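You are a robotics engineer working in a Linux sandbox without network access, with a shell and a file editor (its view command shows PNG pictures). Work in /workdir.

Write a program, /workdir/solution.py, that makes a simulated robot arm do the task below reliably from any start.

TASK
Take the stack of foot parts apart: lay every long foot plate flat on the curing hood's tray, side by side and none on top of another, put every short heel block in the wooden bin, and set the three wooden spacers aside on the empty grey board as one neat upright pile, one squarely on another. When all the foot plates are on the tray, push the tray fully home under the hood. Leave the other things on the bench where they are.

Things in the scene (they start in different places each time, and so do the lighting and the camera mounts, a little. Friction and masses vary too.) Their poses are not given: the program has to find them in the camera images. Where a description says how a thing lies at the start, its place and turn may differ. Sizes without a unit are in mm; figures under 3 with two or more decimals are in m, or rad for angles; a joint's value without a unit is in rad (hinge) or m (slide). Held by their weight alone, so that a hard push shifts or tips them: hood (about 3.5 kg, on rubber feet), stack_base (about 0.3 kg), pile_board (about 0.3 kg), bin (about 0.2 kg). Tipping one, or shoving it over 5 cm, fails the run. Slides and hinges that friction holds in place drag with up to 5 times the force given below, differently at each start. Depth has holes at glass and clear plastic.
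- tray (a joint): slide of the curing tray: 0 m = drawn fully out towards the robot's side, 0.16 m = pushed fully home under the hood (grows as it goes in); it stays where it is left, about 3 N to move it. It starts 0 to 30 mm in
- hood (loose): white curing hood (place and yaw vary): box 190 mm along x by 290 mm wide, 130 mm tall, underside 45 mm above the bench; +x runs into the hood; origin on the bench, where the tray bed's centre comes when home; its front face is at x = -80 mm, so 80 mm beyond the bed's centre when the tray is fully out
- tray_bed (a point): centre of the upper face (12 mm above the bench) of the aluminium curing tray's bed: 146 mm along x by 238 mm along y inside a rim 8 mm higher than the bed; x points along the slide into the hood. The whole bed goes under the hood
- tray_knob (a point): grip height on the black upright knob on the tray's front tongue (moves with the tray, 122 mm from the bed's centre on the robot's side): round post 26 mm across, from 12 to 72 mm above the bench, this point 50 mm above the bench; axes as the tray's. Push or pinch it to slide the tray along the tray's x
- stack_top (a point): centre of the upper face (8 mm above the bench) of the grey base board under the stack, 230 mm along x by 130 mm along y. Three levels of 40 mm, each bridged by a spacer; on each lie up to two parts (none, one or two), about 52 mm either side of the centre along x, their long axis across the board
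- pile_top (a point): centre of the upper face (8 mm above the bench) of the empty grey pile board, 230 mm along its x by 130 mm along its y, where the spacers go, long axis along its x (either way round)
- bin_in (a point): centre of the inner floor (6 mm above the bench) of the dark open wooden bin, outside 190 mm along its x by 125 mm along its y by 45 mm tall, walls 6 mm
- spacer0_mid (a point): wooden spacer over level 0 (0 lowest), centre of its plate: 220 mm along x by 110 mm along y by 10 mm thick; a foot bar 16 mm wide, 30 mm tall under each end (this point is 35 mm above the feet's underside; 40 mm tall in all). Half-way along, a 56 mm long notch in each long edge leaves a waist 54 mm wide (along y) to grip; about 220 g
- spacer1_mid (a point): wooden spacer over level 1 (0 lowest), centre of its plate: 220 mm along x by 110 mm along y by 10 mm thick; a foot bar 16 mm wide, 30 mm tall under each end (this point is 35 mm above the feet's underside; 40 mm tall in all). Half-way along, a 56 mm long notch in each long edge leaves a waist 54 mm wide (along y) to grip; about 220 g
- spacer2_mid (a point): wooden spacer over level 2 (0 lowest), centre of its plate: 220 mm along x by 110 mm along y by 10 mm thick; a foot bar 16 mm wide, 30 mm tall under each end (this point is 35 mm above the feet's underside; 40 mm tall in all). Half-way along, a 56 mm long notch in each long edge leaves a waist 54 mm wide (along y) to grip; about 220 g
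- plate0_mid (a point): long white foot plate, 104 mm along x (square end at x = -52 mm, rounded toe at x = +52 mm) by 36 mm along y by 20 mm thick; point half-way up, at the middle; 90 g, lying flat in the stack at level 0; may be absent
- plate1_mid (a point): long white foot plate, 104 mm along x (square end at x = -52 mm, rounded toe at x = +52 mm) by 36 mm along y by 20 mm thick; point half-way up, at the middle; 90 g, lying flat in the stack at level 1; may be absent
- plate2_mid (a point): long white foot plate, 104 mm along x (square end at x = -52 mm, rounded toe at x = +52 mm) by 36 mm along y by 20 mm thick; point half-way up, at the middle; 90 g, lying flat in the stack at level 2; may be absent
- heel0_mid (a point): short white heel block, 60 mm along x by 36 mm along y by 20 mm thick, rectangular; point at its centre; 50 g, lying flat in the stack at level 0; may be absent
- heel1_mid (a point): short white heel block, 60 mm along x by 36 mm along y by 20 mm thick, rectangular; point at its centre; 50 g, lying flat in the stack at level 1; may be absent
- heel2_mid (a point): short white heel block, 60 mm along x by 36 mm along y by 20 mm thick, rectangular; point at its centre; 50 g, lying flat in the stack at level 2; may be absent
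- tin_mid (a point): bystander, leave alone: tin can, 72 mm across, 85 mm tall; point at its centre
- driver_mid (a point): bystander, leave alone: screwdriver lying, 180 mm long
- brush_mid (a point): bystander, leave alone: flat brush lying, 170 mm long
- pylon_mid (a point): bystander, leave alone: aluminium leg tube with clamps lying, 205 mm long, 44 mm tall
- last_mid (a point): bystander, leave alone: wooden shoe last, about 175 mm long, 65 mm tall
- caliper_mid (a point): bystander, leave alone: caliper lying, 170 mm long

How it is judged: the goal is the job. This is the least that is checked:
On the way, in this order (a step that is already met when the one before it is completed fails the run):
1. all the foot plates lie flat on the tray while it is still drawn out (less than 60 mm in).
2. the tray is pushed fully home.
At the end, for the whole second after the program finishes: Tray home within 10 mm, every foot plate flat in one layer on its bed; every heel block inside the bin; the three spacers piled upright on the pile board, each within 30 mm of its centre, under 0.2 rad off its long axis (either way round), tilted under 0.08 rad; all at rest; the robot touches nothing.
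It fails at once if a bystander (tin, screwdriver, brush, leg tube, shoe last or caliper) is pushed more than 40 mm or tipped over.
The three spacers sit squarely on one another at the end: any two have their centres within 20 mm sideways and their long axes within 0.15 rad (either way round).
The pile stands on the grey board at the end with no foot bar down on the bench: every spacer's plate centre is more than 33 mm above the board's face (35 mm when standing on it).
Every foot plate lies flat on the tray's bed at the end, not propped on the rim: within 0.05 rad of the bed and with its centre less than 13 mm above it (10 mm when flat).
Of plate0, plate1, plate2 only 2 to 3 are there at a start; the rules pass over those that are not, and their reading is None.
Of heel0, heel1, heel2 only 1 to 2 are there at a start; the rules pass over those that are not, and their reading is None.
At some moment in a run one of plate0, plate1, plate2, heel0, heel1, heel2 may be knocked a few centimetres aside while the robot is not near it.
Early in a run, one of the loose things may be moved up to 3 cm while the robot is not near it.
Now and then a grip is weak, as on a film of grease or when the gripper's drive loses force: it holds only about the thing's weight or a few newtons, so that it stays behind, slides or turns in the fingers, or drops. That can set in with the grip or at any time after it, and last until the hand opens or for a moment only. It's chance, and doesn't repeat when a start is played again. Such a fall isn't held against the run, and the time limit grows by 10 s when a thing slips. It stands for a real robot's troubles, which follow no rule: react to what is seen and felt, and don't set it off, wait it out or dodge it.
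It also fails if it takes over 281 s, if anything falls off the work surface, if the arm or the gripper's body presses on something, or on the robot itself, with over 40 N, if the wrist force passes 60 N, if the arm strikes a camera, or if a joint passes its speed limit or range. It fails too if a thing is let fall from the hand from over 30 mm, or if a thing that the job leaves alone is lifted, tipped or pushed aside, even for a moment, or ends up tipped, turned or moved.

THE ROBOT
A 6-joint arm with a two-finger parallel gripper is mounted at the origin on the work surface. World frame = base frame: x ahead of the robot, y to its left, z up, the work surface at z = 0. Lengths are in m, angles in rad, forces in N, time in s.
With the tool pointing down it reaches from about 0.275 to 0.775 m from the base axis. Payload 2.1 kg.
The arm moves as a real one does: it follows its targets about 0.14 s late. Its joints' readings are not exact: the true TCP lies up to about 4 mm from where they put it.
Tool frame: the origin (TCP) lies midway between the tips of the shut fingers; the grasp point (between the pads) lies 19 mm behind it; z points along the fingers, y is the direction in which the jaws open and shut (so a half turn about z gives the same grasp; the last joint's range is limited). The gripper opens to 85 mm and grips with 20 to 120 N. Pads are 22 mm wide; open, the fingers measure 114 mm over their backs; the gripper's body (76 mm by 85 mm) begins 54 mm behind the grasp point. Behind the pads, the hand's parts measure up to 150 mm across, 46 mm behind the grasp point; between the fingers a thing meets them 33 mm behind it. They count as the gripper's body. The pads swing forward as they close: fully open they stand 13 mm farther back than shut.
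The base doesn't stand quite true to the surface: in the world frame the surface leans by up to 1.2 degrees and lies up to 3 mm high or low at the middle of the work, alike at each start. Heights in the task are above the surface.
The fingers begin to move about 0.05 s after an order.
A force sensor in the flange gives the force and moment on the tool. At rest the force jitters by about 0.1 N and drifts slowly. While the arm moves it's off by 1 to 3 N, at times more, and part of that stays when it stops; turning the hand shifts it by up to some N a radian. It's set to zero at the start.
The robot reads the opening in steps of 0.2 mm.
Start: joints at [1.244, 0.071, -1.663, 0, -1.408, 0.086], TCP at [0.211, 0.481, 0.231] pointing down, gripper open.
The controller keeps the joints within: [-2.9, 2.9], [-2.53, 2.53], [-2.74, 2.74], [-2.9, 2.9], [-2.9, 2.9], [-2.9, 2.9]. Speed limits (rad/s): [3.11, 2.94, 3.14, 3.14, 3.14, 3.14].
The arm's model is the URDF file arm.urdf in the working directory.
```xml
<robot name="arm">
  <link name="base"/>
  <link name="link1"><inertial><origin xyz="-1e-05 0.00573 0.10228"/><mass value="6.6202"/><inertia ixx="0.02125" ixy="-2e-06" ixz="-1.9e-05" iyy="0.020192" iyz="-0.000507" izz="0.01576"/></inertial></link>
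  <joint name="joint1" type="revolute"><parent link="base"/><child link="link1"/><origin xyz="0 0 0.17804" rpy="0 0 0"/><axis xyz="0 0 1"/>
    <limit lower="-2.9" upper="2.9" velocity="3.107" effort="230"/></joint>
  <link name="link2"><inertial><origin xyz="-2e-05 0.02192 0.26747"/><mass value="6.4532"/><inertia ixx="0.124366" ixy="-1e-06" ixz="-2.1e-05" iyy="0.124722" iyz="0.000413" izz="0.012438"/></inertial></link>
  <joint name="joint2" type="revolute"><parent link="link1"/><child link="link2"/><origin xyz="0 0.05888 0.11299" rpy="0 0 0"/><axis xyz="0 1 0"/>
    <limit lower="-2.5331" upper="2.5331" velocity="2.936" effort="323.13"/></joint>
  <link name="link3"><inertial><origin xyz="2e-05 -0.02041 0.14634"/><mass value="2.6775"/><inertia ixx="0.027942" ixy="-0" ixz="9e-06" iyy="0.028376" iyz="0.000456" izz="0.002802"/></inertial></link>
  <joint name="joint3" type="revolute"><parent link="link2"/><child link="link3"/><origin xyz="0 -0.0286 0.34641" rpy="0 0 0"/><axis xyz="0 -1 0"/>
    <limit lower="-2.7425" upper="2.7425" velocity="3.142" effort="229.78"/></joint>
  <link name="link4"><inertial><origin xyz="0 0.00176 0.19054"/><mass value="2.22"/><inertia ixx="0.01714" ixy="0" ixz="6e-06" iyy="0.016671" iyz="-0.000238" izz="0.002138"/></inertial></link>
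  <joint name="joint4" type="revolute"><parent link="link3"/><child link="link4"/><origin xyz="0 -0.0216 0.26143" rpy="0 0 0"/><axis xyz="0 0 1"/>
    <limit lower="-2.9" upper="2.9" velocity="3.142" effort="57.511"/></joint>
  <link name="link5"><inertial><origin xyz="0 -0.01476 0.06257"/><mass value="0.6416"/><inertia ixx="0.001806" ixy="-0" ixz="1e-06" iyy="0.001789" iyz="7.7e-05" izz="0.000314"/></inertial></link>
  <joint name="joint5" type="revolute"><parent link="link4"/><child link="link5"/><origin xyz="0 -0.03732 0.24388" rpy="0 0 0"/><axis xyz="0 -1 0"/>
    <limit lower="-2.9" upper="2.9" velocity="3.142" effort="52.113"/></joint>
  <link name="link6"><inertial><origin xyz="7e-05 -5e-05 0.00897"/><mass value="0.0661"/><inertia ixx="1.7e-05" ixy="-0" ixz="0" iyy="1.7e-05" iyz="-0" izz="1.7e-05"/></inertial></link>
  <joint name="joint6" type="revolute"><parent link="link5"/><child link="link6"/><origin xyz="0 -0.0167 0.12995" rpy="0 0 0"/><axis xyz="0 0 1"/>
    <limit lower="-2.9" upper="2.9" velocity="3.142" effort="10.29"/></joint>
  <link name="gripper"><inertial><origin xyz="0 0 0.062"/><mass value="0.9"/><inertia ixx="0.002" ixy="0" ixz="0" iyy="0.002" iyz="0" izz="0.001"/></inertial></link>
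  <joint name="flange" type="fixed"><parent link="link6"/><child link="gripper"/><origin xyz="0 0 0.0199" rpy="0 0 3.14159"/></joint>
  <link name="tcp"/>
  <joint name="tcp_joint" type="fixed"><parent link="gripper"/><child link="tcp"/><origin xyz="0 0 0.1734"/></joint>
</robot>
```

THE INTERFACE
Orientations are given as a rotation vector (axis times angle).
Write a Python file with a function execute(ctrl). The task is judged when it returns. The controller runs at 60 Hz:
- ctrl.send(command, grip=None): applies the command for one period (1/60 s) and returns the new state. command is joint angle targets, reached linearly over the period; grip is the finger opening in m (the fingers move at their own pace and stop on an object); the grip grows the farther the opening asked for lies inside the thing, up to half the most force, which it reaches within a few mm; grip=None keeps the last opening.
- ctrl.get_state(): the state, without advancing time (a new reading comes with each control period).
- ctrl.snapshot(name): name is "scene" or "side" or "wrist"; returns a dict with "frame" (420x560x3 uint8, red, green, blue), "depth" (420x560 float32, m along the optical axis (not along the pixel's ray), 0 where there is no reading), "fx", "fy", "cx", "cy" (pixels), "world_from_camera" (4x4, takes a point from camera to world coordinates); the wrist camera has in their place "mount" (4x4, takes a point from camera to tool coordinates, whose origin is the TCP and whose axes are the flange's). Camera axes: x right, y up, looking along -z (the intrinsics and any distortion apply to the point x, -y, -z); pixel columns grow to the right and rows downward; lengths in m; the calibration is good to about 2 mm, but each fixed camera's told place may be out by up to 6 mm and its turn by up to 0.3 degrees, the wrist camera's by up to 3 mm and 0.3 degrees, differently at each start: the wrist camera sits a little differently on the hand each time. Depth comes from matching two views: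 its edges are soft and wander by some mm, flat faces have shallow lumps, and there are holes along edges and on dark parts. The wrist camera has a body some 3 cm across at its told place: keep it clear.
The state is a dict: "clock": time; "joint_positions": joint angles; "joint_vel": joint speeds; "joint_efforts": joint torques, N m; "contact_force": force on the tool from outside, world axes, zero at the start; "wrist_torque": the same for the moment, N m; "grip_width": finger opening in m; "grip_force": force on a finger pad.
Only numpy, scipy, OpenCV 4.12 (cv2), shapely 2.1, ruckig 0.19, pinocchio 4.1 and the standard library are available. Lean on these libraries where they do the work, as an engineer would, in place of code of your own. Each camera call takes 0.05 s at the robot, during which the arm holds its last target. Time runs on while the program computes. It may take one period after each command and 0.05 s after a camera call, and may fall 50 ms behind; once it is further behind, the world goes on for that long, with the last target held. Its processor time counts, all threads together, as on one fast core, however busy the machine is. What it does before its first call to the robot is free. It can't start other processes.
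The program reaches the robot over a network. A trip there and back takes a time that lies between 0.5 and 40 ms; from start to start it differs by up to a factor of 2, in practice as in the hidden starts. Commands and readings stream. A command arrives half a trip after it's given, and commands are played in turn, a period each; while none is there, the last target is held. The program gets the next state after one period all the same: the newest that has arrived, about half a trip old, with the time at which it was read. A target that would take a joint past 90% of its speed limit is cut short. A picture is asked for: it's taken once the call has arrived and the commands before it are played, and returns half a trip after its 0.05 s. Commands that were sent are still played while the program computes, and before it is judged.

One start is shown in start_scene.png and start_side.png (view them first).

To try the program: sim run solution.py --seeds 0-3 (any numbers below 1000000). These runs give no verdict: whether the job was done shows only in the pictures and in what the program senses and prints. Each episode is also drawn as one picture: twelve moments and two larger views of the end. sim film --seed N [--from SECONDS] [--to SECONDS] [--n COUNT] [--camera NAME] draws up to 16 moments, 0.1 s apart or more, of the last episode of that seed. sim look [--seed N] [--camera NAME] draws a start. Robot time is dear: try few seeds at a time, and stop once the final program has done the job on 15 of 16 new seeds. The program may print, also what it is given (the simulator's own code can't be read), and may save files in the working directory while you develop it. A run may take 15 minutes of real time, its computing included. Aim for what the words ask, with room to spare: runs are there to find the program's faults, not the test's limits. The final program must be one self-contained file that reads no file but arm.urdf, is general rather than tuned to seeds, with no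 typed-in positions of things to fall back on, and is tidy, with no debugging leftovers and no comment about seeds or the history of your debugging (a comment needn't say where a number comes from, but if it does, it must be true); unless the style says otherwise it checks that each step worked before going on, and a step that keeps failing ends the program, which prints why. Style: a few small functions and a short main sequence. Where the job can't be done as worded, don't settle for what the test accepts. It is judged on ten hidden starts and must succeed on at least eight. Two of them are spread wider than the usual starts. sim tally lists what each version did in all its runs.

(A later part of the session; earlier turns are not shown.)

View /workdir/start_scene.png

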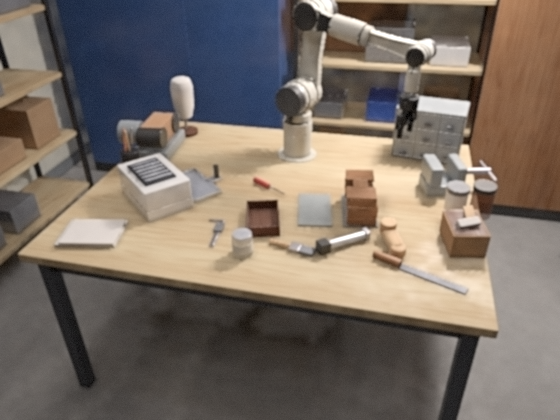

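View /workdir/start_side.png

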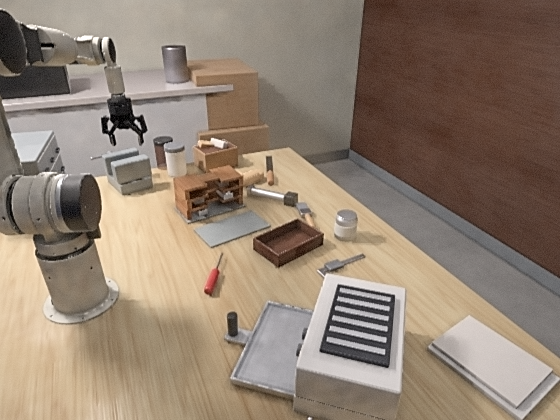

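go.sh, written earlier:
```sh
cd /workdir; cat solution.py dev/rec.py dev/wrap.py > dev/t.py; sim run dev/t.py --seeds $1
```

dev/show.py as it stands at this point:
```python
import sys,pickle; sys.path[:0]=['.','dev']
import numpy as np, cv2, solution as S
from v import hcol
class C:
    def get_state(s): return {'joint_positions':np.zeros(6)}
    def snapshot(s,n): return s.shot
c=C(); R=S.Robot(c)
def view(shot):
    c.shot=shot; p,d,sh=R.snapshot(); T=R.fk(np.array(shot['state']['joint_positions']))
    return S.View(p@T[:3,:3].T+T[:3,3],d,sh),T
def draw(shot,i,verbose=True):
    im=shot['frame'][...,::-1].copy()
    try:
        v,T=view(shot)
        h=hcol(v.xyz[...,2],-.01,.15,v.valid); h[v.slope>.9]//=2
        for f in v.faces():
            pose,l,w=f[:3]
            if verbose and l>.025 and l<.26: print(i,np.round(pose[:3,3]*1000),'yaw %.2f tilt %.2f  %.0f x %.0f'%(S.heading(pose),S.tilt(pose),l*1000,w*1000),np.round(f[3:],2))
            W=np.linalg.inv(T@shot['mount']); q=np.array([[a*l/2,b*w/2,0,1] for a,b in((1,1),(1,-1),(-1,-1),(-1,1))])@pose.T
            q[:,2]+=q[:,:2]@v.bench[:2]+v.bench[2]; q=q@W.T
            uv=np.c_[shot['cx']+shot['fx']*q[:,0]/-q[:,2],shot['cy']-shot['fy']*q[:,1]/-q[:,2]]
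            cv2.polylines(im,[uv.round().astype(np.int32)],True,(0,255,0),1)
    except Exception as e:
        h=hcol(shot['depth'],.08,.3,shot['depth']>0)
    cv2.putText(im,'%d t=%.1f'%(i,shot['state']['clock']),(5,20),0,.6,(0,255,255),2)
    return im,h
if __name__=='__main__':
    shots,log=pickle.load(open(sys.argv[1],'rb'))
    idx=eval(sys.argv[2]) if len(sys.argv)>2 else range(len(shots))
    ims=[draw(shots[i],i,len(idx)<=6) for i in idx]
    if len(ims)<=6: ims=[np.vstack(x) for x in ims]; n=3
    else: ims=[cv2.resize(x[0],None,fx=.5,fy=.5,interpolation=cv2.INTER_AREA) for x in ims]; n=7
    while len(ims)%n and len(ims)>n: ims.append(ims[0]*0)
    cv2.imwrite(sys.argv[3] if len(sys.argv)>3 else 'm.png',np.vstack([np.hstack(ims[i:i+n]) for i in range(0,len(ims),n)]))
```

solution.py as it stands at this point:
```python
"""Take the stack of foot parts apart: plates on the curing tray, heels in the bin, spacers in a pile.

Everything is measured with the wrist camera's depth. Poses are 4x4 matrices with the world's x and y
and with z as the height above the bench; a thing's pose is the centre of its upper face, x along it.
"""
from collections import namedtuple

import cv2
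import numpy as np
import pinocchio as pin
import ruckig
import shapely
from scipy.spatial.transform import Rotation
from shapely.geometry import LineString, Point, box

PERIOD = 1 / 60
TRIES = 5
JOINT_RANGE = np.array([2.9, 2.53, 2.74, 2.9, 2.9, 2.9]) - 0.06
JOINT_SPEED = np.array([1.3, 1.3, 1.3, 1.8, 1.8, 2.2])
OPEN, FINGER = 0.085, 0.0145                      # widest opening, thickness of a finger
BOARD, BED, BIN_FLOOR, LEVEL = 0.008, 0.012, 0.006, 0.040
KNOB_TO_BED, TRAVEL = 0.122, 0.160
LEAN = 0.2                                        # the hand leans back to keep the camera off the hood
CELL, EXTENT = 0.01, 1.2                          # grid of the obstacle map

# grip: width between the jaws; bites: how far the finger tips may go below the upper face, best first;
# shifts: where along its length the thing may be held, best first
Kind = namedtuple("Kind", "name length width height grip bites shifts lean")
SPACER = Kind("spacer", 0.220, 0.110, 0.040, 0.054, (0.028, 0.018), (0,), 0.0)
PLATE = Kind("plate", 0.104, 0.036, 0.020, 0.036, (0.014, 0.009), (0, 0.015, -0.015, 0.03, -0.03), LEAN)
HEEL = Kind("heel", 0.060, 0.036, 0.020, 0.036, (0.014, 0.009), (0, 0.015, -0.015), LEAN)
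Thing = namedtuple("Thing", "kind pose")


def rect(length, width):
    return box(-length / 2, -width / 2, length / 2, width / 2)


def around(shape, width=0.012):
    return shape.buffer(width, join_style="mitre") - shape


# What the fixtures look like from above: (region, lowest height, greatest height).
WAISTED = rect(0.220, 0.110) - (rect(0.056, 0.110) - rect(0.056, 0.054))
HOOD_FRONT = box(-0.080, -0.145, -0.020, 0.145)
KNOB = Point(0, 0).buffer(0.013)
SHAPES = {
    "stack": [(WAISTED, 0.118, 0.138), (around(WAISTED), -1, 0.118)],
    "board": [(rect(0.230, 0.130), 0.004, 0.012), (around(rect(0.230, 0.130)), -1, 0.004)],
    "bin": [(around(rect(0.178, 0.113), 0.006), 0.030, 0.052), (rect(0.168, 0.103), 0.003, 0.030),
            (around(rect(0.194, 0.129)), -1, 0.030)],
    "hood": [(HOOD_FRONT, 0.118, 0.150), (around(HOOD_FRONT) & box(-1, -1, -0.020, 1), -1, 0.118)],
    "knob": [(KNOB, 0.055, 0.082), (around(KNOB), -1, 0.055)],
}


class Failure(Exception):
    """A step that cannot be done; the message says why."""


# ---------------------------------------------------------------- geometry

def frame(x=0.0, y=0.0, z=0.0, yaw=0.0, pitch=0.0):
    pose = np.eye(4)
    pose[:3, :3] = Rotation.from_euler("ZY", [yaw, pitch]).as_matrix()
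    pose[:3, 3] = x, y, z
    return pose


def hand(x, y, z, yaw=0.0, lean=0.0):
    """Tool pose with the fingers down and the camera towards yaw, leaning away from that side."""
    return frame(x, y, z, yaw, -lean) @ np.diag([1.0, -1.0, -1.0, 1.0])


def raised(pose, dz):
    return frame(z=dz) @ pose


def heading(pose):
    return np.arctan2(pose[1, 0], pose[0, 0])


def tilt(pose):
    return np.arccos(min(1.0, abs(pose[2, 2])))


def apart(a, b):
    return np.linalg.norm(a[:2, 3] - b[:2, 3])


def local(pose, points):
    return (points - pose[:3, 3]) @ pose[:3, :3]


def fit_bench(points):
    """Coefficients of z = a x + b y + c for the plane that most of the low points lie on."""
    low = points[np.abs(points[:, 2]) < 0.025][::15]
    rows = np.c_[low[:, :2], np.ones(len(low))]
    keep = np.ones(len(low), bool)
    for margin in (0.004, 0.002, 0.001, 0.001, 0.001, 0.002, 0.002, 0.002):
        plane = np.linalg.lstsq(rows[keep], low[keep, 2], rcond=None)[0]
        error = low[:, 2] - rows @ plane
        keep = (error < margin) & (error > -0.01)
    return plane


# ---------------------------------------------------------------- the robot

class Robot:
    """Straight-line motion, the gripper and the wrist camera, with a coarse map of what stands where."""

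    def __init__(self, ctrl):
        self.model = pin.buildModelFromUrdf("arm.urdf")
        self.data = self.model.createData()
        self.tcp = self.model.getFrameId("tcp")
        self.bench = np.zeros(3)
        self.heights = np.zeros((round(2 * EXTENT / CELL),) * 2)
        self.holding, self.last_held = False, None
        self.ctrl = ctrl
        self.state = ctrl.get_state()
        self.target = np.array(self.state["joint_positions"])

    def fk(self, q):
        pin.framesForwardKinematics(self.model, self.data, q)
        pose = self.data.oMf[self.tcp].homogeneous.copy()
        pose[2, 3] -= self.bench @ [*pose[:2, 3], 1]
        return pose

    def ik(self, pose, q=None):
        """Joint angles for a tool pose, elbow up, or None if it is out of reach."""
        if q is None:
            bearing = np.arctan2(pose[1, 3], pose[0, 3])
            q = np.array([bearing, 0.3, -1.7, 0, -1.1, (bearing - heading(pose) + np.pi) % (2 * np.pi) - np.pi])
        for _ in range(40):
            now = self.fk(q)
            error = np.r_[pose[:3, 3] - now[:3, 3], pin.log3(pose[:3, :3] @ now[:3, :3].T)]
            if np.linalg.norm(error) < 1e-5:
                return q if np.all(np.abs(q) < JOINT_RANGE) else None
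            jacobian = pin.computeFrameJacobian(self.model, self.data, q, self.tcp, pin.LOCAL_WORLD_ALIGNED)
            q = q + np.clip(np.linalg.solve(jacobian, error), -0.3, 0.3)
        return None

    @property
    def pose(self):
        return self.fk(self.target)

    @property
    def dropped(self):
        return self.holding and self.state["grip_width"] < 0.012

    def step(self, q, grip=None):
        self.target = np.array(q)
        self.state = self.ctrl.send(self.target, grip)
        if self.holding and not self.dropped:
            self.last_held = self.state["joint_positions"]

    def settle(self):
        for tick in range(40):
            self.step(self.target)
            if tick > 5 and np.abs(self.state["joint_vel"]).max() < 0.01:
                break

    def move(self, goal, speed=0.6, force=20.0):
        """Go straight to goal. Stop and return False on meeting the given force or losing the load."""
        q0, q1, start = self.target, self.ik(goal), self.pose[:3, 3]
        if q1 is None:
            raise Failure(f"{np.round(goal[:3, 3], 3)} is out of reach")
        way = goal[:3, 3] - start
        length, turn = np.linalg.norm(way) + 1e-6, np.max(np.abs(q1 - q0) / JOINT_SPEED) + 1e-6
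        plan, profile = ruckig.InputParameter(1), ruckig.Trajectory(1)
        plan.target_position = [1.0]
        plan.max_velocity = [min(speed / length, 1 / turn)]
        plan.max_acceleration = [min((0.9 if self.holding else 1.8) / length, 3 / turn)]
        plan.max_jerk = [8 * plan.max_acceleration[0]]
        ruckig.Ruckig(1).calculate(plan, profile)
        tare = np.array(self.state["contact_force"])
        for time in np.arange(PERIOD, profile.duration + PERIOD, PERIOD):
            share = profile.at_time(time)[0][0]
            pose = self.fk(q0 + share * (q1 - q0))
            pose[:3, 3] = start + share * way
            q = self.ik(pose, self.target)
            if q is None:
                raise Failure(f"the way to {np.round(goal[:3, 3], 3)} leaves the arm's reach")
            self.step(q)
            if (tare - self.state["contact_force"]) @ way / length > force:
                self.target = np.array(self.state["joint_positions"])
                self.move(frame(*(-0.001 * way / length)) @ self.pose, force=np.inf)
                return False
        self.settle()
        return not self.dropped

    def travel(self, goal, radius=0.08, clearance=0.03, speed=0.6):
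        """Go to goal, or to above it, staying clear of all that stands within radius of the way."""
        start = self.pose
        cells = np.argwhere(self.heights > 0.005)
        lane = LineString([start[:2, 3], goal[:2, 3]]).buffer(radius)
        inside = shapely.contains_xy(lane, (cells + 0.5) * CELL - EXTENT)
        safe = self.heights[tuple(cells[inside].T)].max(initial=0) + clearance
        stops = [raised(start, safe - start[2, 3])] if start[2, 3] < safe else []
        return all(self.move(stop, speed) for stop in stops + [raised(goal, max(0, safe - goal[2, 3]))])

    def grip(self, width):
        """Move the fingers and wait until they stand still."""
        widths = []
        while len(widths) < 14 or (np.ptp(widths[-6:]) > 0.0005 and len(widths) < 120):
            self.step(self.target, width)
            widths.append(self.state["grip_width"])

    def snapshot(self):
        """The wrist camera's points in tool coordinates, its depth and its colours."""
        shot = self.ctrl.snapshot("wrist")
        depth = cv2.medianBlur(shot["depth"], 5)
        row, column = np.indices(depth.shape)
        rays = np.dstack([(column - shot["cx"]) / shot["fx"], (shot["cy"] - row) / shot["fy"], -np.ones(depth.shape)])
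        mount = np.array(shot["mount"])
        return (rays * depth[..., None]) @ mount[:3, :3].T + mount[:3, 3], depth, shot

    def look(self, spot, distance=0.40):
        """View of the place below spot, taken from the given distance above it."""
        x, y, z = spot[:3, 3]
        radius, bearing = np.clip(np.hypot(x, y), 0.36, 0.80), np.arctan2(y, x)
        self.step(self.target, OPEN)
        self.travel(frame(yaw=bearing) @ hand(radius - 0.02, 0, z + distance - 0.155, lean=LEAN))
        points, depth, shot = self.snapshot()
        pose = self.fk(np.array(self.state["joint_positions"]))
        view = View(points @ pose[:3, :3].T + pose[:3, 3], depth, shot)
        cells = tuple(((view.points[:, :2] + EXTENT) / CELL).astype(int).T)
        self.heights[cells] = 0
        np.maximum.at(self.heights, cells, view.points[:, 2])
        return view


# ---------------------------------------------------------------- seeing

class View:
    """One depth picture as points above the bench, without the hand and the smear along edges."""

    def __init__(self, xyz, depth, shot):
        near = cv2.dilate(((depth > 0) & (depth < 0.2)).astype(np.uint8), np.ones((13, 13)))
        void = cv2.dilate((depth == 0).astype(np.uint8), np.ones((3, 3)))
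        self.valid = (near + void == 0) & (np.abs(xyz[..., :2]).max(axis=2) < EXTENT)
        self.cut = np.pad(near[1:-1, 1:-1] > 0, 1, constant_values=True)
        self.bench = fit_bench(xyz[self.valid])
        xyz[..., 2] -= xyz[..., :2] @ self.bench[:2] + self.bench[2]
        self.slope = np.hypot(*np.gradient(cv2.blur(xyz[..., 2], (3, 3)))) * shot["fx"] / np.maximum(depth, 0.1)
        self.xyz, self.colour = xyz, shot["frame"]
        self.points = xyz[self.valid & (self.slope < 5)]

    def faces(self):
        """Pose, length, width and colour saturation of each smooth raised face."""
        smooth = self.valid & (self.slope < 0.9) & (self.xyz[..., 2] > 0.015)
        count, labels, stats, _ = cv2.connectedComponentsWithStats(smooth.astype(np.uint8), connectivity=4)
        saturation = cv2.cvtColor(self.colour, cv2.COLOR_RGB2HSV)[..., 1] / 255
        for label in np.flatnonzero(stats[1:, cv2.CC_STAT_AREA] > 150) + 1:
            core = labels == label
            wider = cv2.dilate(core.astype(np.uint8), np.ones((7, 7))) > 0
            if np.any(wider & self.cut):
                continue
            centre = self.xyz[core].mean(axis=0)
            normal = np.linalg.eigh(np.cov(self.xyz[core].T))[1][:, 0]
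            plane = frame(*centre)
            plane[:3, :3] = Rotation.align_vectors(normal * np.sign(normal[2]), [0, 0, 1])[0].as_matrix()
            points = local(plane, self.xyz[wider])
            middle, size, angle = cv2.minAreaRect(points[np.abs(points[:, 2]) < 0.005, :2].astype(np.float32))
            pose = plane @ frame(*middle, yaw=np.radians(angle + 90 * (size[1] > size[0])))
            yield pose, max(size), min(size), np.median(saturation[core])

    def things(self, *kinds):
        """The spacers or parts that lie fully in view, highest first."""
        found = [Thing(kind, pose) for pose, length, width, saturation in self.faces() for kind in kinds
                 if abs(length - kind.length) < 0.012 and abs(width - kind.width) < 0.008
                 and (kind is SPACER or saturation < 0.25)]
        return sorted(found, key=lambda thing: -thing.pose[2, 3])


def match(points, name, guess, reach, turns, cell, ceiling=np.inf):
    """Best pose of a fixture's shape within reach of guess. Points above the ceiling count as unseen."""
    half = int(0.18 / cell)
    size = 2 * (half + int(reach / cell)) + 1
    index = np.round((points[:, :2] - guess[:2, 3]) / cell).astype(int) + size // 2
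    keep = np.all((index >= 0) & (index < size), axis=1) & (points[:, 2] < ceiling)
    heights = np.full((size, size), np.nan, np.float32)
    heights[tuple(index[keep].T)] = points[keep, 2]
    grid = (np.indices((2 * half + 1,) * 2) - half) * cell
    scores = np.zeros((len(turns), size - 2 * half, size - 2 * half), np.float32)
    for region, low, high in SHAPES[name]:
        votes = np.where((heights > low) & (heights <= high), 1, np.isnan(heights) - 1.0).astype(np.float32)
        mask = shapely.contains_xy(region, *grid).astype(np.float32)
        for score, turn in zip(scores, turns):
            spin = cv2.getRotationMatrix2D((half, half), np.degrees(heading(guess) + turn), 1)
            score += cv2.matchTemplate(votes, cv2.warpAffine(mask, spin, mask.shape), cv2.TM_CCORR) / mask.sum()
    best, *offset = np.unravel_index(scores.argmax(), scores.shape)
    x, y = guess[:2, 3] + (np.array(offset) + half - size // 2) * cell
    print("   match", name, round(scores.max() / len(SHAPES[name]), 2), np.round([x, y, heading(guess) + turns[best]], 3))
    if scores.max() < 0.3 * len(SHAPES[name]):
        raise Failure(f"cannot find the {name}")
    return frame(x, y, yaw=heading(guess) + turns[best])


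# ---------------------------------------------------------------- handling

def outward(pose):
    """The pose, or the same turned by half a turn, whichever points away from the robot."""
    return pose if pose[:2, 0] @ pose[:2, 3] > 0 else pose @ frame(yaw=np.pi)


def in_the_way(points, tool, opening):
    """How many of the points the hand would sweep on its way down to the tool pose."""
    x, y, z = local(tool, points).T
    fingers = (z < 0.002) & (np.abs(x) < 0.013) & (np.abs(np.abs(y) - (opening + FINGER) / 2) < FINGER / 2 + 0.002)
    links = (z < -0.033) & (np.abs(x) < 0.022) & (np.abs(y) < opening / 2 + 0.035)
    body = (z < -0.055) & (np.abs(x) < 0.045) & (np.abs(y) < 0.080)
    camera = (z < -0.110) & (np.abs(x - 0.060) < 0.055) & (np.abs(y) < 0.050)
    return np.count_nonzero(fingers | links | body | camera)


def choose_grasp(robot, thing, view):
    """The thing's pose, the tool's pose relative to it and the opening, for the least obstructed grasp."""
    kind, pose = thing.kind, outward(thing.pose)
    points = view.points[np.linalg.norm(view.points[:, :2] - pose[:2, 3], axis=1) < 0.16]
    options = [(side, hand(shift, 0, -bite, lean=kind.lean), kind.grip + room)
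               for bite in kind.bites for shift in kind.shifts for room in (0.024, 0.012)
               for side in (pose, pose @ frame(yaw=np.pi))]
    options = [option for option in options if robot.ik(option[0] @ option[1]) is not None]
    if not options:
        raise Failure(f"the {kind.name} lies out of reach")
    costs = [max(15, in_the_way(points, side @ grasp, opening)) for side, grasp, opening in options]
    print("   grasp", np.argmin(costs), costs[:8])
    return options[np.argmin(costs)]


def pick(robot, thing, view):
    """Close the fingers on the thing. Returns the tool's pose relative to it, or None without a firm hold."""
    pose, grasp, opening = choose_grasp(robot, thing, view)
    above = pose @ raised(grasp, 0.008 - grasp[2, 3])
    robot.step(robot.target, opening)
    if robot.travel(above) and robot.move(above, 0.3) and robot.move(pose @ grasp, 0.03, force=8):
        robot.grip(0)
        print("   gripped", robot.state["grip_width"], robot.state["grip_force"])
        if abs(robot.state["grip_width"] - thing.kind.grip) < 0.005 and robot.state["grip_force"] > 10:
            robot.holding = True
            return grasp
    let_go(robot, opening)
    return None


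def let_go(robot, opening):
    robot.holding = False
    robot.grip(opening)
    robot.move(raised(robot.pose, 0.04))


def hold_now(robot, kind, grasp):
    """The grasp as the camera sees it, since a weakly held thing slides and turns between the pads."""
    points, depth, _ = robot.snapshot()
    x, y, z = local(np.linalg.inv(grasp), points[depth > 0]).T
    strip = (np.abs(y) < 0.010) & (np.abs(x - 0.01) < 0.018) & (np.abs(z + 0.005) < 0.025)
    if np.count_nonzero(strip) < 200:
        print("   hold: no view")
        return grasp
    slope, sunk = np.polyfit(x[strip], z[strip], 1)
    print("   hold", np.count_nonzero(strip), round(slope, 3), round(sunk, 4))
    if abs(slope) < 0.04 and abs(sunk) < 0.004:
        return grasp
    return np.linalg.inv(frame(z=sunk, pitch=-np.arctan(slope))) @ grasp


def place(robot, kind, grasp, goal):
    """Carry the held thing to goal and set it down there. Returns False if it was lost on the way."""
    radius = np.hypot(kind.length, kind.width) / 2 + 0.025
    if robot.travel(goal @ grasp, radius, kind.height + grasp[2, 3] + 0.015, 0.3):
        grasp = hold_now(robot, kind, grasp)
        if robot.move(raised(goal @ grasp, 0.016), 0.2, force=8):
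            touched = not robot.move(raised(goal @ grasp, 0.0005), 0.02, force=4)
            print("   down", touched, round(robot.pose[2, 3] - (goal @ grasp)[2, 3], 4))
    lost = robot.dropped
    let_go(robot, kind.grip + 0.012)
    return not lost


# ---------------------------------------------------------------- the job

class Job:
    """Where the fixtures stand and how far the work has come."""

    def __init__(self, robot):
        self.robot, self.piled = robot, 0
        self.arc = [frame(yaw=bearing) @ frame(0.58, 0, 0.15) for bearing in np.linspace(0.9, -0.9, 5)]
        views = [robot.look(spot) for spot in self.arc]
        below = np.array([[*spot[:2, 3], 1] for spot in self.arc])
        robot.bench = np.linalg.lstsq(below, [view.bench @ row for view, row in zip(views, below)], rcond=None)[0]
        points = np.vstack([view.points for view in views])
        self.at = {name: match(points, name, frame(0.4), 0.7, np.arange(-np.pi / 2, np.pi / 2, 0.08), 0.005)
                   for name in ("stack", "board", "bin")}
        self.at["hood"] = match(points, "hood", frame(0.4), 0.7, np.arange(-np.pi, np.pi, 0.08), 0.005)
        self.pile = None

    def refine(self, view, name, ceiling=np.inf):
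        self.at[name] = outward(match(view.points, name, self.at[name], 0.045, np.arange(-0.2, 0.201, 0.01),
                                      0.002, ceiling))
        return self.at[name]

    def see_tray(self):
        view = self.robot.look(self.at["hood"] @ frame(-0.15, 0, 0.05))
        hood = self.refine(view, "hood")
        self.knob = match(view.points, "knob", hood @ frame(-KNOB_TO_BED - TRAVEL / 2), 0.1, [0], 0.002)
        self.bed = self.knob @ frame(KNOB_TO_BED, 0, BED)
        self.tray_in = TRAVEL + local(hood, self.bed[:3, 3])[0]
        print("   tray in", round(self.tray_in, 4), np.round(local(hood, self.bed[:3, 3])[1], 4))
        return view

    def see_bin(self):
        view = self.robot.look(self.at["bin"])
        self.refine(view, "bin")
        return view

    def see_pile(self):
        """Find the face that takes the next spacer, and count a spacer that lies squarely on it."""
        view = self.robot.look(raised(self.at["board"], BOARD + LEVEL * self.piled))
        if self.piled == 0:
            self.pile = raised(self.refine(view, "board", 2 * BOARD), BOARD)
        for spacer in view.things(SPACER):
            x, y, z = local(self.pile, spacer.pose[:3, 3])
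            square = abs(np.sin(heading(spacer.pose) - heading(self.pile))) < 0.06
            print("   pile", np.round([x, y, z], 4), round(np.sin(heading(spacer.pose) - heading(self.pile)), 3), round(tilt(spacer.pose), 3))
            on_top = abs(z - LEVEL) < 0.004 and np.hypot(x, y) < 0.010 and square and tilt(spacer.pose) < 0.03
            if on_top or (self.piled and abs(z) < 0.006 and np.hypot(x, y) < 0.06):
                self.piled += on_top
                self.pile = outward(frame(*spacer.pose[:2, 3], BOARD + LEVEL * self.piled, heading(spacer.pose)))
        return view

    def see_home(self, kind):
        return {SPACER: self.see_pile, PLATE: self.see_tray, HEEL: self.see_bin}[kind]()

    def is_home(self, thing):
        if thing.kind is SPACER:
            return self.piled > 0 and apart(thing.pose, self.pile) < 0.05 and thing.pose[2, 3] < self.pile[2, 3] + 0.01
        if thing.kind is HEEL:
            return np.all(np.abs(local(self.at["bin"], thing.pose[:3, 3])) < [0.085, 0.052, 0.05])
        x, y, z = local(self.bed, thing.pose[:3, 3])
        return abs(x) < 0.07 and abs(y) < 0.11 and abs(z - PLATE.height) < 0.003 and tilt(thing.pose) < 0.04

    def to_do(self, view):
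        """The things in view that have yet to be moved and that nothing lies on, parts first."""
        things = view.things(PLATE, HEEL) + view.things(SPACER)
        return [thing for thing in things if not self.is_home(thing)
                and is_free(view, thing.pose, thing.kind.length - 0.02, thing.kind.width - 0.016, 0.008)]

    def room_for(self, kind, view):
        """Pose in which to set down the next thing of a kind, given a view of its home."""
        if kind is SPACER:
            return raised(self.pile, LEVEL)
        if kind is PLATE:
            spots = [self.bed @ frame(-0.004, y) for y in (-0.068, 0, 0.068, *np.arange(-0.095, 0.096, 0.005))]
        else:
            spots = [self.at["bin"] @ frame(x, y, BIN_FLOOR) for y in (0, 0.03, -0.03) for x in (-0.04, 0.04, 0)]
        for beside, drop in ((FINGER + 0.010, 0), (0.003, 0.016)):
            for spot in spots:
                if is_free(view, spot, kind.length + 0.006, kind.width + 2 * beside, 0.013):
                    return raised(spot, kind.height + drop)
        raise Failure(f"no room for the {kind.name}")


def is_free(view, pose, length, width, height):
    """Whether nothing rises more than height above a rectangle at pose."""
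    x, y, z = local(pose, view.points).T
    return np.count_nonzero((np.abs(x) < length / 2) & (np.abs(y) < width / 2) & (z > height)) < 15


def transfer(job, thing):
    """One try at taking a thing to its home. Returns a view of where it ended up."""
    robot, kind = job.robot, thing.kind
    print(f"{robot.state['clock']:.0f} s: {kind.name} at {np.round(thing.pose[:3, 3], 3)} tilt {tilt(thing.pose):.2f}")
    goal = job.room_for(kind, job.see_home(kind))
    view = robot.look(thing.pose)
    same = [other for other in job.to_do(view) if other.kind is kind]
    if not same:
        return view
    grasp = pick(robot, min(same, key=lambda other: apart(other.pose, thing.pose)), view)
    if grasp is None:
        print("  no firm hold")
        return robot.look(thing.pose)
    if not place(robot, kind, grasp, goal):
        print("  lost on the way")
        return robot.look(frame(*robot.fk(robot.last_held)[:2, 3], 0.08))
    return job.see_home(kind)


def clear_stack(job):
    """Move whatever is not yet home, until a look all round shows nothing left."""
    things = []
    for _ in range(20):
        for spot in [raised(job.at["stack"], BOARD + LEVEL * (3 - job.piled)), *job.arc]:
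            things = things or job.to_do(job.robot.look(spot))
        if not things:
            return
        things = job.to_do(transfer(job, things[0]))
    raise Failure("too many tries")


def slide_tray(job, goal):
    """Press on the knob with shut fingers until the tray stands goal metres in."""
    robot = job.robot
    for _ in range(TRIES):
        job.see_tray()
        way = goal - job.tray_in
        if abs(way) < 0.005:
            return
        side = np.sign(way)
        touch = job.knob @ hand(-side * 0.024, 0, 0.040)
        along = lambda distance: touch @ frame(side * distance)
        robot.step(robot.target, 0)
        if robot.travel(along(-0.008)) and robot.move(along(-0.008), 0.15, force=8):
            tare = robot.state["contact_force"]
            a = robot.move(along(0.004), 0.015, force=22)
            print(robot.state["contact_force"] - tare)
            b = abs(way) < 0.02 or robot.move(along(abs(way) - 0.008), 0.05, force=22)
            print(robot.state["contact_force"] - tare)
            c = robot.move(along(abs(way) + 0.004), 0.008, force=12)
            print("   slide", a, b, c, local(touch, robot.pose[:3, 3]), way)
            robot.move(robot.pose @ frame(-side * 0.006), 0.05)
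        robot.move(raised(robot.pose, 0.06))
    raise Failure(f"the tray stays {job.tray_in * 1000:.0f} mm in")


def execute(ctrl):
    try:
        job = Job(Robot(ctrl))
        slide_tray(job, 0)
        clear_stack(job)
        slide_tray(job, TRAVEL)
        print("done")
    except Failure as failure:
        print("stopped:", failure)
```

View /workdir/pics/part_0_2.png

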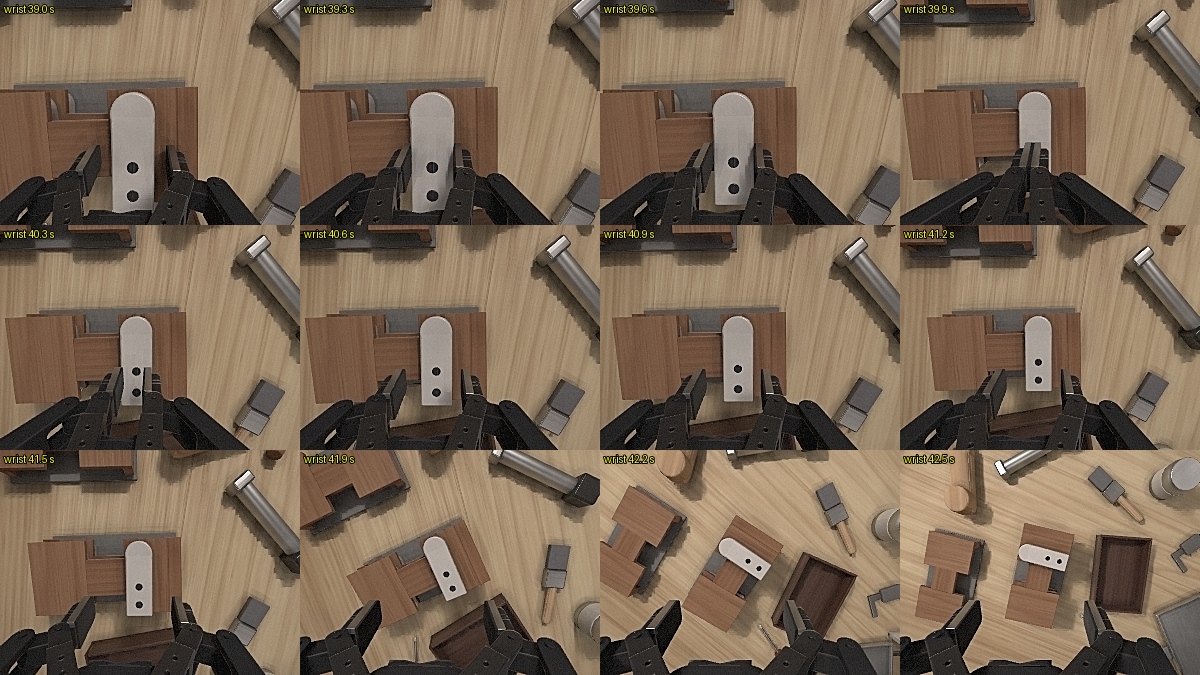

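```bash
cd /workdir; rm data/run_2180543.pkl; python3 - <<'E'
s=open('solution.py').read()
s=s.replace("np.hypot(x, y) < 0.010 and square","np.hypot(x, y) < (0.008 if self.piled else 0.015) and square")
s=s.replace('''        self.pile = None
''','''        self.pile, self.at_first = None, points[::4]
''')
s=s.replace('''        things = view.things(PLATE, HEEL) + view.things(SPACER)
''','''        things = [part for part in view.things(PLATE, HEEL) if not self.is_bystander(part)] + view.things(SPACER)
''')
s=s.replace('''    def to_do(self''','''    def is_bystander(self, part):
        """The parts start hidden in the stack, so a face that lay open at the start is no part."""
        x, y, z = np.abs(local(part.pose, self.at_first)).T
        return np.count_nonzero((x < 0.02) & (y < 0.008) & (z < 0.004)) > 0.5 * np.count_nonzero((x < 0.02) & (y < 0.008))

    def to_do(self''')
s=s.replace("along(abs(way) + 0.004), 0.008, force=12","along(abs(way) + 0.009), 0.008, force=6")
s=s.replace('''    print("   match", name, round(scores.max() / len(SHAPES[name]), 2), np.round([x, y, heading(guess) + turns[best]], 3))
''','''    if cell > 0.003 or scores.max() < 0.5 * len(SHAPES[name]): print("   match", name, round(scores.max() / len(SHAPES[name]), 2), np.round([x, y, heading(guess) + turns[best]], 3))
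''')
s=s.replace('''    print("   grasp", np.argmin(costs), costs[:8])''','''    if np.argmin(costs) or min(costs) > 15: print("   grasp", np.argmin(costs), np.array(costs[:8]), min(costs))''')
open('solution.py','w').write(s)
E
cat > dev/rec.py <<'E'
import pickle, time, numpy as np, cv2, os
class Rec:
    def __init__(s,c): s.c=c; s.shots=[]; s.log=[]; s.last=None
    def get_state(s): s.last=s.c.get_state(); return s.last
    def send(s,q,grip=None):
        st=s.c.send(q,grip); s.last=st
        s.log.append(np.r_[st['clock'],st['grip_width'],st['grip_force'],-1 if grip is None else grip,st['contact_force'],st['joint_positions'],q,st['wrist_torque']]); return st
    def snapshot(s,n):
        d=s.c.snapshot(n); e=dict(d); e['state']=s.last; e['name']=n; s.shots.append(e); return d
    def save(s):
        n=f'data/run_{int(time.time()*100)%10**7}.pkl'
        for e in s.shots:
            e['depth']=np.round(np.clip(e['depth'],0,6)*1e4).astype(np.uint16); e['frame']=cv2.imencode('.jpg',e['frame'])[1]
        pickle.dump((s.shots[-115:],np.array(s.log)),open(n,'wb')); print('saved',n)
E
python3 - <<'E'
s=open('/workdir/dev/show.py').read()
s=s.replace("if __name__","""def load(f):
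    shots,log=pickle.load(open(f,'rb'))
    for e in shots:
        if e['depth'].dtype==np.uint16: e['depth']=(e['depth']/1e4).astype(np.float32); e['frame']=cv2.imdecode(e['frame'],1)
    return shots,log
if __name__""").replace("shots,log=pickle.load(open(sys.argv[1],'rb'))\n    idx","shots,log=load(sys.argv[1])\n    idx")
open('/workdir/dev/show.py','w').write(s)
E
time sh dev/go.sh 3-6 > log1.txt; grep -v -E "tray in|gripped|down False" log1.txt
```

```text
seed 3: ran (175.72 s, 4.05 s of it while the program computed)
  peaks (forces smoothed over 0.04 s; joint_speed as a share of its limit): {'wrist_N': 18.42, 'joint_speed': 0.68}
  printed:
       match stack 0.67 [0.44  0.43  0.269]
       match board 0.93 [0.615 0.265 0.269]
       match bin 0.71 [ 0.47  -0.045  0.429]
       match hood 0.71 [ 0.57  -0.39  -0.662]
    [ 3.74978041 -4.44940066 -4.33833206]
    [ 3.92797124 -4.36984909 -4.92167616]
       slide True True False [-2.81647473e-02 -9.63354712e-05 -3.45082809e-04] -0.0284113989444916
    18 s: spacer at [0.442 0.421 0.128] tilt 0.00
       hold 4318 -0.006 0.001
       match board 0.44 [0.593 0.259 0.279]
       pile [0.0196 0.0016 0.04  ] 0.004 0.0
    31 s: spacer at [0.611 0.266 0.048] tilt 0.00
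       match board 0.44 [0.597 0.261 0.279]
       pile [0.0154 0.0014 0.04  ] 0.007 0.002
       hold 4373 -0.005 0.0018
       match board 0.45 [0.613 0.265 0.279]
       pile [-0.0168  0.0012  0.04  ] -0.004 0.0
    43 s: spacer at [0.597 0.262 0.048] tilt 0.00
       match board 0.45 [0.613 0.265 0.279]
       pile [-0.0167  0.0008  0.04  ] -0.009 0.0
       hold 4347 -0.005 0.0016
       match board 0.44 [0.597 0.261 0.279]
       pile [0.0155 0.0003 0.04  ] 0.003 0.001
    55 s: spacer at [0.612 0.266 0.048] tilt 0.00
       match board 0.45 [0.599 0.261 0.279]
       pile [0.0132 0.002  0.0401] -0.01 0.001
    57 s: plate at [0.495 0.437 0.108] tilt 0.01
       hold 3946 -0.003 0.0013
    76 s: heel at [0.359 0.489 0.025] tilt 0.17
       grasp 1 [1126   15 1126   15   15   78   15   78] 15
       hold 3910 0.001 0.0012
    95 s: spacer at [0.446 0.417 0.088] tilt 0.00
       pile [ 0.0023 -0.0011  0.    ] 0.02 0.0
       hold 4313 -0.002 0.001
       pile [-0.0001  0.0014  0.0402] 0.009 0.001
    107 s: plate at [0.496 0.431 0.068] tilt 0.01
       hold 3969 -0.007 0.0016
    126 s: spacer at [0.445 0.42  0.048] tilt 0.00
       pile [-0.0007  0.0001  0.0001] 0.01 0.0
       hold 4331 -0.006 0.0012
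       pile [0.0004 0.0004 0.0403] 0.006 0.0
    139 s: heel at [0.397 0.405 0.028] tilt 0.01
       hold 4117 -0.084 0.0014
       down True 0.0048
    [-3.61364586  3.79841399  4.16680909]
    [-2.54173786  4.84016136  3.89850857]
       slide True True False [ 0.16050146 -0.00034138  0.00033616] 0.1619649497916598
    done
    saved data/run_1832388.pkl
seed 4: ran (98.4 s, 2.38 s of it while the program computed)
  peaks (forces smoothed over 0.04 s; joint_speed as a share of its limit): {'wrist_N': 23.2, 'joint_speed': 0.68}
  printed:
       match stack 0.77 [ 0.52  -0.085  0.189]
       match board 0.95 [0.5   0.285 0.269]
       match bin 0.73 [0.57  0.1   0.269]
       match hood 0.72 [ 0.545 -0.415 -0.742]
    [ 0.89453524 -1.99853596 -1.90324812]
    [ 0.89453524 -1.99853596 -1.90324812]
       slide True True False [-0.00259999 -0.00012149 -0.00017023] -0.013247874076144583
    [ 5.87353236 -8.99609293 -7.84629741]
    [ 5.87353236 -8.99609293 -7.84629741]
       slide True True True [-2.09117489e-02  7.22662791e-11 -2.41243920e-08] -0.011911762889311561
    24 s: spacer at [ 0.517 -0.086  0.128] tilt 0.00
      lost on the way
    37 s: spacer at [ 0.522 -0.078  0.128] tilt 0.00
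       hold 4239 0.0 -0.0001
       match board 0.45 [0.506 0.285 0.269]
       pile [-0.007  -0.0001  0.04  ] 0.005 0.001
    52 s: plate at [ 0.569 -0.083  0.108] tilt 0.00
      lost on the way
    62 s: plate at [ 0.57  -0.083  0.108] tilt 0.00
       hold 3849 0.012 0.0002
    [-7.10505691  8.57236402  8.59091165]
    [-7.33813523  8.75196078  9.43867265]
       slide True True False [ 0.15621774 -0.00037743  0.00029111] 0.15804946159432012
    done
    saved data/run_1827482.pkl
seed 5: stopped at 84.43 s: the force at the wrist passed 60 N (84.43 s, 2.42 s of it while the program computed)
  peaks (forces smoothed over 0.04 s; joint_speed as a share of its limit): {'wrist_N': 60.79, 'joint_speed': 0.68}
  printed:
       match stack 0.72 [0.515 0.19  0.269]
       match board 0.87 [ 0.46  -0.07   0.189]
       match bin 0.74 [0.335 0.36  0.429]
       match hood 0.71 [ 0.58  -0.425 -0.662]
    [ 3.49355139 -4.82184265 -4.80039308]
    [ 3.49355139 -4.82184265 -4.80039308]
       slide True True False [-1.41547133e-02 -4.53780223e-05 -2.30043078e-04] -0.011882469565243414
    17 s: spacer at [0.515 0.186 0.128] tilt 0.00
       hold 4189 0.001 -0.0009
       match board 0.43 [ 0.466 -0.066  0.189]
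    32 s: plate at [0.463 0.17  0.108] tilt 0.01
      lost on the way
    43 s: heel at [0.562 0.198 0.108] tilt 0.00
       hold 3851 -0.005 -0.0
    58 s: plate at [0.465 0.171 0.108] tilt 0.00
       hold 3835 -0.015 -0.0006
    75 s: spacer at [0.509 0.186 0.088] tilt 0.00
       match board 0.43 [ 0.466 -0.066  0.179]
       hold 4195 0.0 -0.001
    saved data/run_1823948.pkl
seed 6: ran (135.9 s, 3.32 s of it while the program computed)
  peaks (forces smoothed over 0.04 s; joint_speed as a share of its limit): {'wrist_N': 23.9, 'joint_speed': 0.68}
  printed:
       match stack 0.74 [0.545 0.165 0.269]
       match board 0.92 [0.435 0.36  0.429]
       match bin 0.78 [ 0.575 -0.025  0.349]
       match hood 0.73 [ 0.57  -0.43  -0.662]
    [ 9.05890312 -7.76989083 -8.66042669]
    [ 9.01939761 -7.43143783 -9.22069865]
       slide True True True [-3.49576710e-02  8.14141448e-10 -7.78133515e-08] -0.025963006671741395
    19 s: spacer at [0.547 0.162 0.128] tilt 0.00
       hold 4285 -0.002 0.0003
       match board 0.44 [0.421 0.354 0.399]
       pile [ 0.0164 -0.0006  0.0399] -0.013 0.001
    31 s: spacer at [0.436 0.36  0.048] tilt 0.00
       match board 0.45 [0.443 0.364 0.399]
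       pile [-0.0089 -0.0012  0.0399] -0.014 0.001
    34 s: spacer at [0.548 0.159 0.088] tilt 0.00
       pile [-0.0015  0.0012 -0.0001] -0.002 0.0
       hold 4287 -0.003 0.0004
       pile [-0.0012  0.0003  0.04  ] -0.003 0.0
    47 s: plate at [0.598 0.168 0.068] tilt 0.01
       hold 3887 0.003 0.0007
    65 s: spacer at [0.543 0.162 0.048] tilt 0.00
       pile [0.0005 0.0004 0.    ] 0.007 0.001
       grasp 3 [119 113  59  52] 52
       hold 3773 -0.001 0.0002
       pile [ 0.0016 -0.      0.0401] 0.014 0.001
    76 s: plate at [0.511 0.206 0.028] tilt 0.02
       hold 3888 -0.01 0.0005
    94 s: heel at [0.595 0.173 0.028] tilt 0.00
       hold 3896 -0.021 0.0009
    112 s: plate at [ 0.393 -0.375  0.032] tilt 0.04
    [-8.49689684  9.03999365  9.42157307]
    [-9.05006329  8.84889961  9.29869484]
       slide True True False [ 0.15753054 -0.00026699  0.00028232] 0.1580957485117922
    done
    saved data/run_1828348.pkl
seed 3 drawn, picture: /workdir/pics/film_8_3.png
seed 4 drawn, picture: /workdir/pics/film_8_4.png
seed 5 drawn, picture: /workdir/pics/film_8_5.png
seed 6 drawn, picture: /workdir/pics/film_8_6.png
4 run

real	3m13.560s
user	0m0.037s
sys	0m0.000s
```

```bash
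cd /workdir; python3 - <<'E'
import sys; sys.path[:0]=['.','dev']
from show import *
for f in ('1827482','1823948','1832388','1828348'):
    shots,log=load(f'data/run_{f}.pkl'); print(f,len(shots))
    for i,s in enumerate(shots):
        if s['state']['grip_width']<.08: continue
        v,T=view(s)
        for pose,l,w,sat in v.faces():
            if l>.2 and .1<w<.135 and pose[2,3]>.04: print('  ',i,'%.0f'%s['state']['clock'],np.round(pose[:3,3]*1000),'%.0f x %.0f'%(l*1e3,w*1e3), 'cam off %.0f'%(1e3*S.apart(pose,T@s['mount'])))
E
```

```text
1827482 33
   3 5 [ 560. -431.  142.] 203 x 132 cam off 152
   4 6 [ 560. -429.  142.] 202 x 133 cam off 199
   8 24 [517. -86. 128.] 224 x 113 cam off 39
   10 27 [517. -85. 128.] 224 x 113 cam off 36
   12 37 [522. -78. 128.] 224 x 113 cam off 40
   14 40 [521. -79. 128.] 223 x 113 cam off 36
   16 51 [499. 283.  48.] 222 x 112 cam off 38
   27 81 [498. 282.  48.] 222 x 113 cam off 66
   29 83 [ 556. -427.  142.] 202 x 131 cam off 148
   30 84 [ 556. -426.  142.] 202 x 131 cam off 197
1823948 29
   4 6 [ 127. -607.   59.] 305 x 134 cam off 270
   7 17 [515. 186. 128.] 223 x 112 cam off 37
   9 20 [514. 185. 128.] 223 x 112 cam off 37
   25 75 [509. 186.  88.] 222 x 113 cam off 42
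   27 78 [510. 185.  88.] 223 x 113 cam off 36
1832388 58
   0 1 [444. 420. 128.] 226 x 113 cam off 72
   3 5 [ 586. -403.  143.] 203 x 132 cam off 130
   7 18 [442. 421. 128.] 224 x 113 cam off 38
   9 21 [443. 420. 128.] 223 x 115 cam off 37
   11 31 [611. 266.  48.] 224 x 112 cam off 37
   12 32 [611. 267.  48.] 222 x 112 cam off 20
   13 33 [611. 266.  48.] 222 x 112 cam off 37
   15 43 [596. 262.  48.] 224 x 112 cam off 38
   16 44 [597. 261.  48.] 222 x 112 cam off 53
   17 45 [597. 262.  48.] 222 x 111 cam off 37
   19 55 [612. 266.  48.] 223 x 112 cam off 38
   20 56 [611. 267.  48.] 225 x 114 cam off 23
   21 57 [612. 265.  48.] 225 x 112 cam off 36
   23 61 [613. 265.  48.] 223 x 114 cam off 200
   26 76 [613. 267.  48.] 225 x 114 cam off 223
   26 76 [446. 418.  88.] 224 x 115 cam off 36
   31 95 [613. 265.  48.] 222 x 115 cam off 225
   31 95 [446. 417.  88.] 224 x 114 cam off 37
   32 96 [614. 266.  48.] 223 x 113 cam off 22
   33 97 [614. 266.  48.] 223 x 112 cam off 210
   33 97 [447. 418.  88.] 223 x 111 cam off 35
   35 107 [613. 267.  88.] 224 x 113 cam off 24
   40 126 [445. 420.  48.] 223 x 112 cam off 36
   41 127 [612. 267.  88.] 224 x 113 cam off 23
   42 129 [444. 420.  48.] 223 x 112 cam off 38
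   44 138 [613. 268. 128.] 223 x 112 cam off 25
   52 158 [614. 269. 128.] 224 x 113 cam off 58
   54 160 [ 585. -404.  143.] 201 x 132 cam off 130
1828348 51
   7 19 [547. 162. 128.] 224 x 113 cam off 34
   9 21 [547. 161. 128.] 222 x 113 cam off 36
   11 31 [436. 360.  48.] 225 x 112 cam off 36
   12 32 [435. 359.  48.] 223 x 113 cam off 22
   13 33 [436. 360.  48.] 222 x 113 cam off 37
   14 34 [548. 159.  88.] 224 x 113 cam off 33
   15 35 [433. 360.  48.] 223 x 112 cam off 47
   16 36 [549. 160.  88.] 223 x 113 cam off 36
   18 47 [432. 360.  88.] 224 x 114 cam off 48
   23 65 [543. 162.  48.] 223 x 112 cam off 38
   24 66 [433. 360.  88.] 224 x 113 cam off 48
   25 67 [542. 161.  48.] 224 x 114 cam off 37
   27 76 [434. 361. 128.] 224 x 113 cam off 46
   48 122 [ 579. -435.  142.] 202 x 133 cam off 216
```

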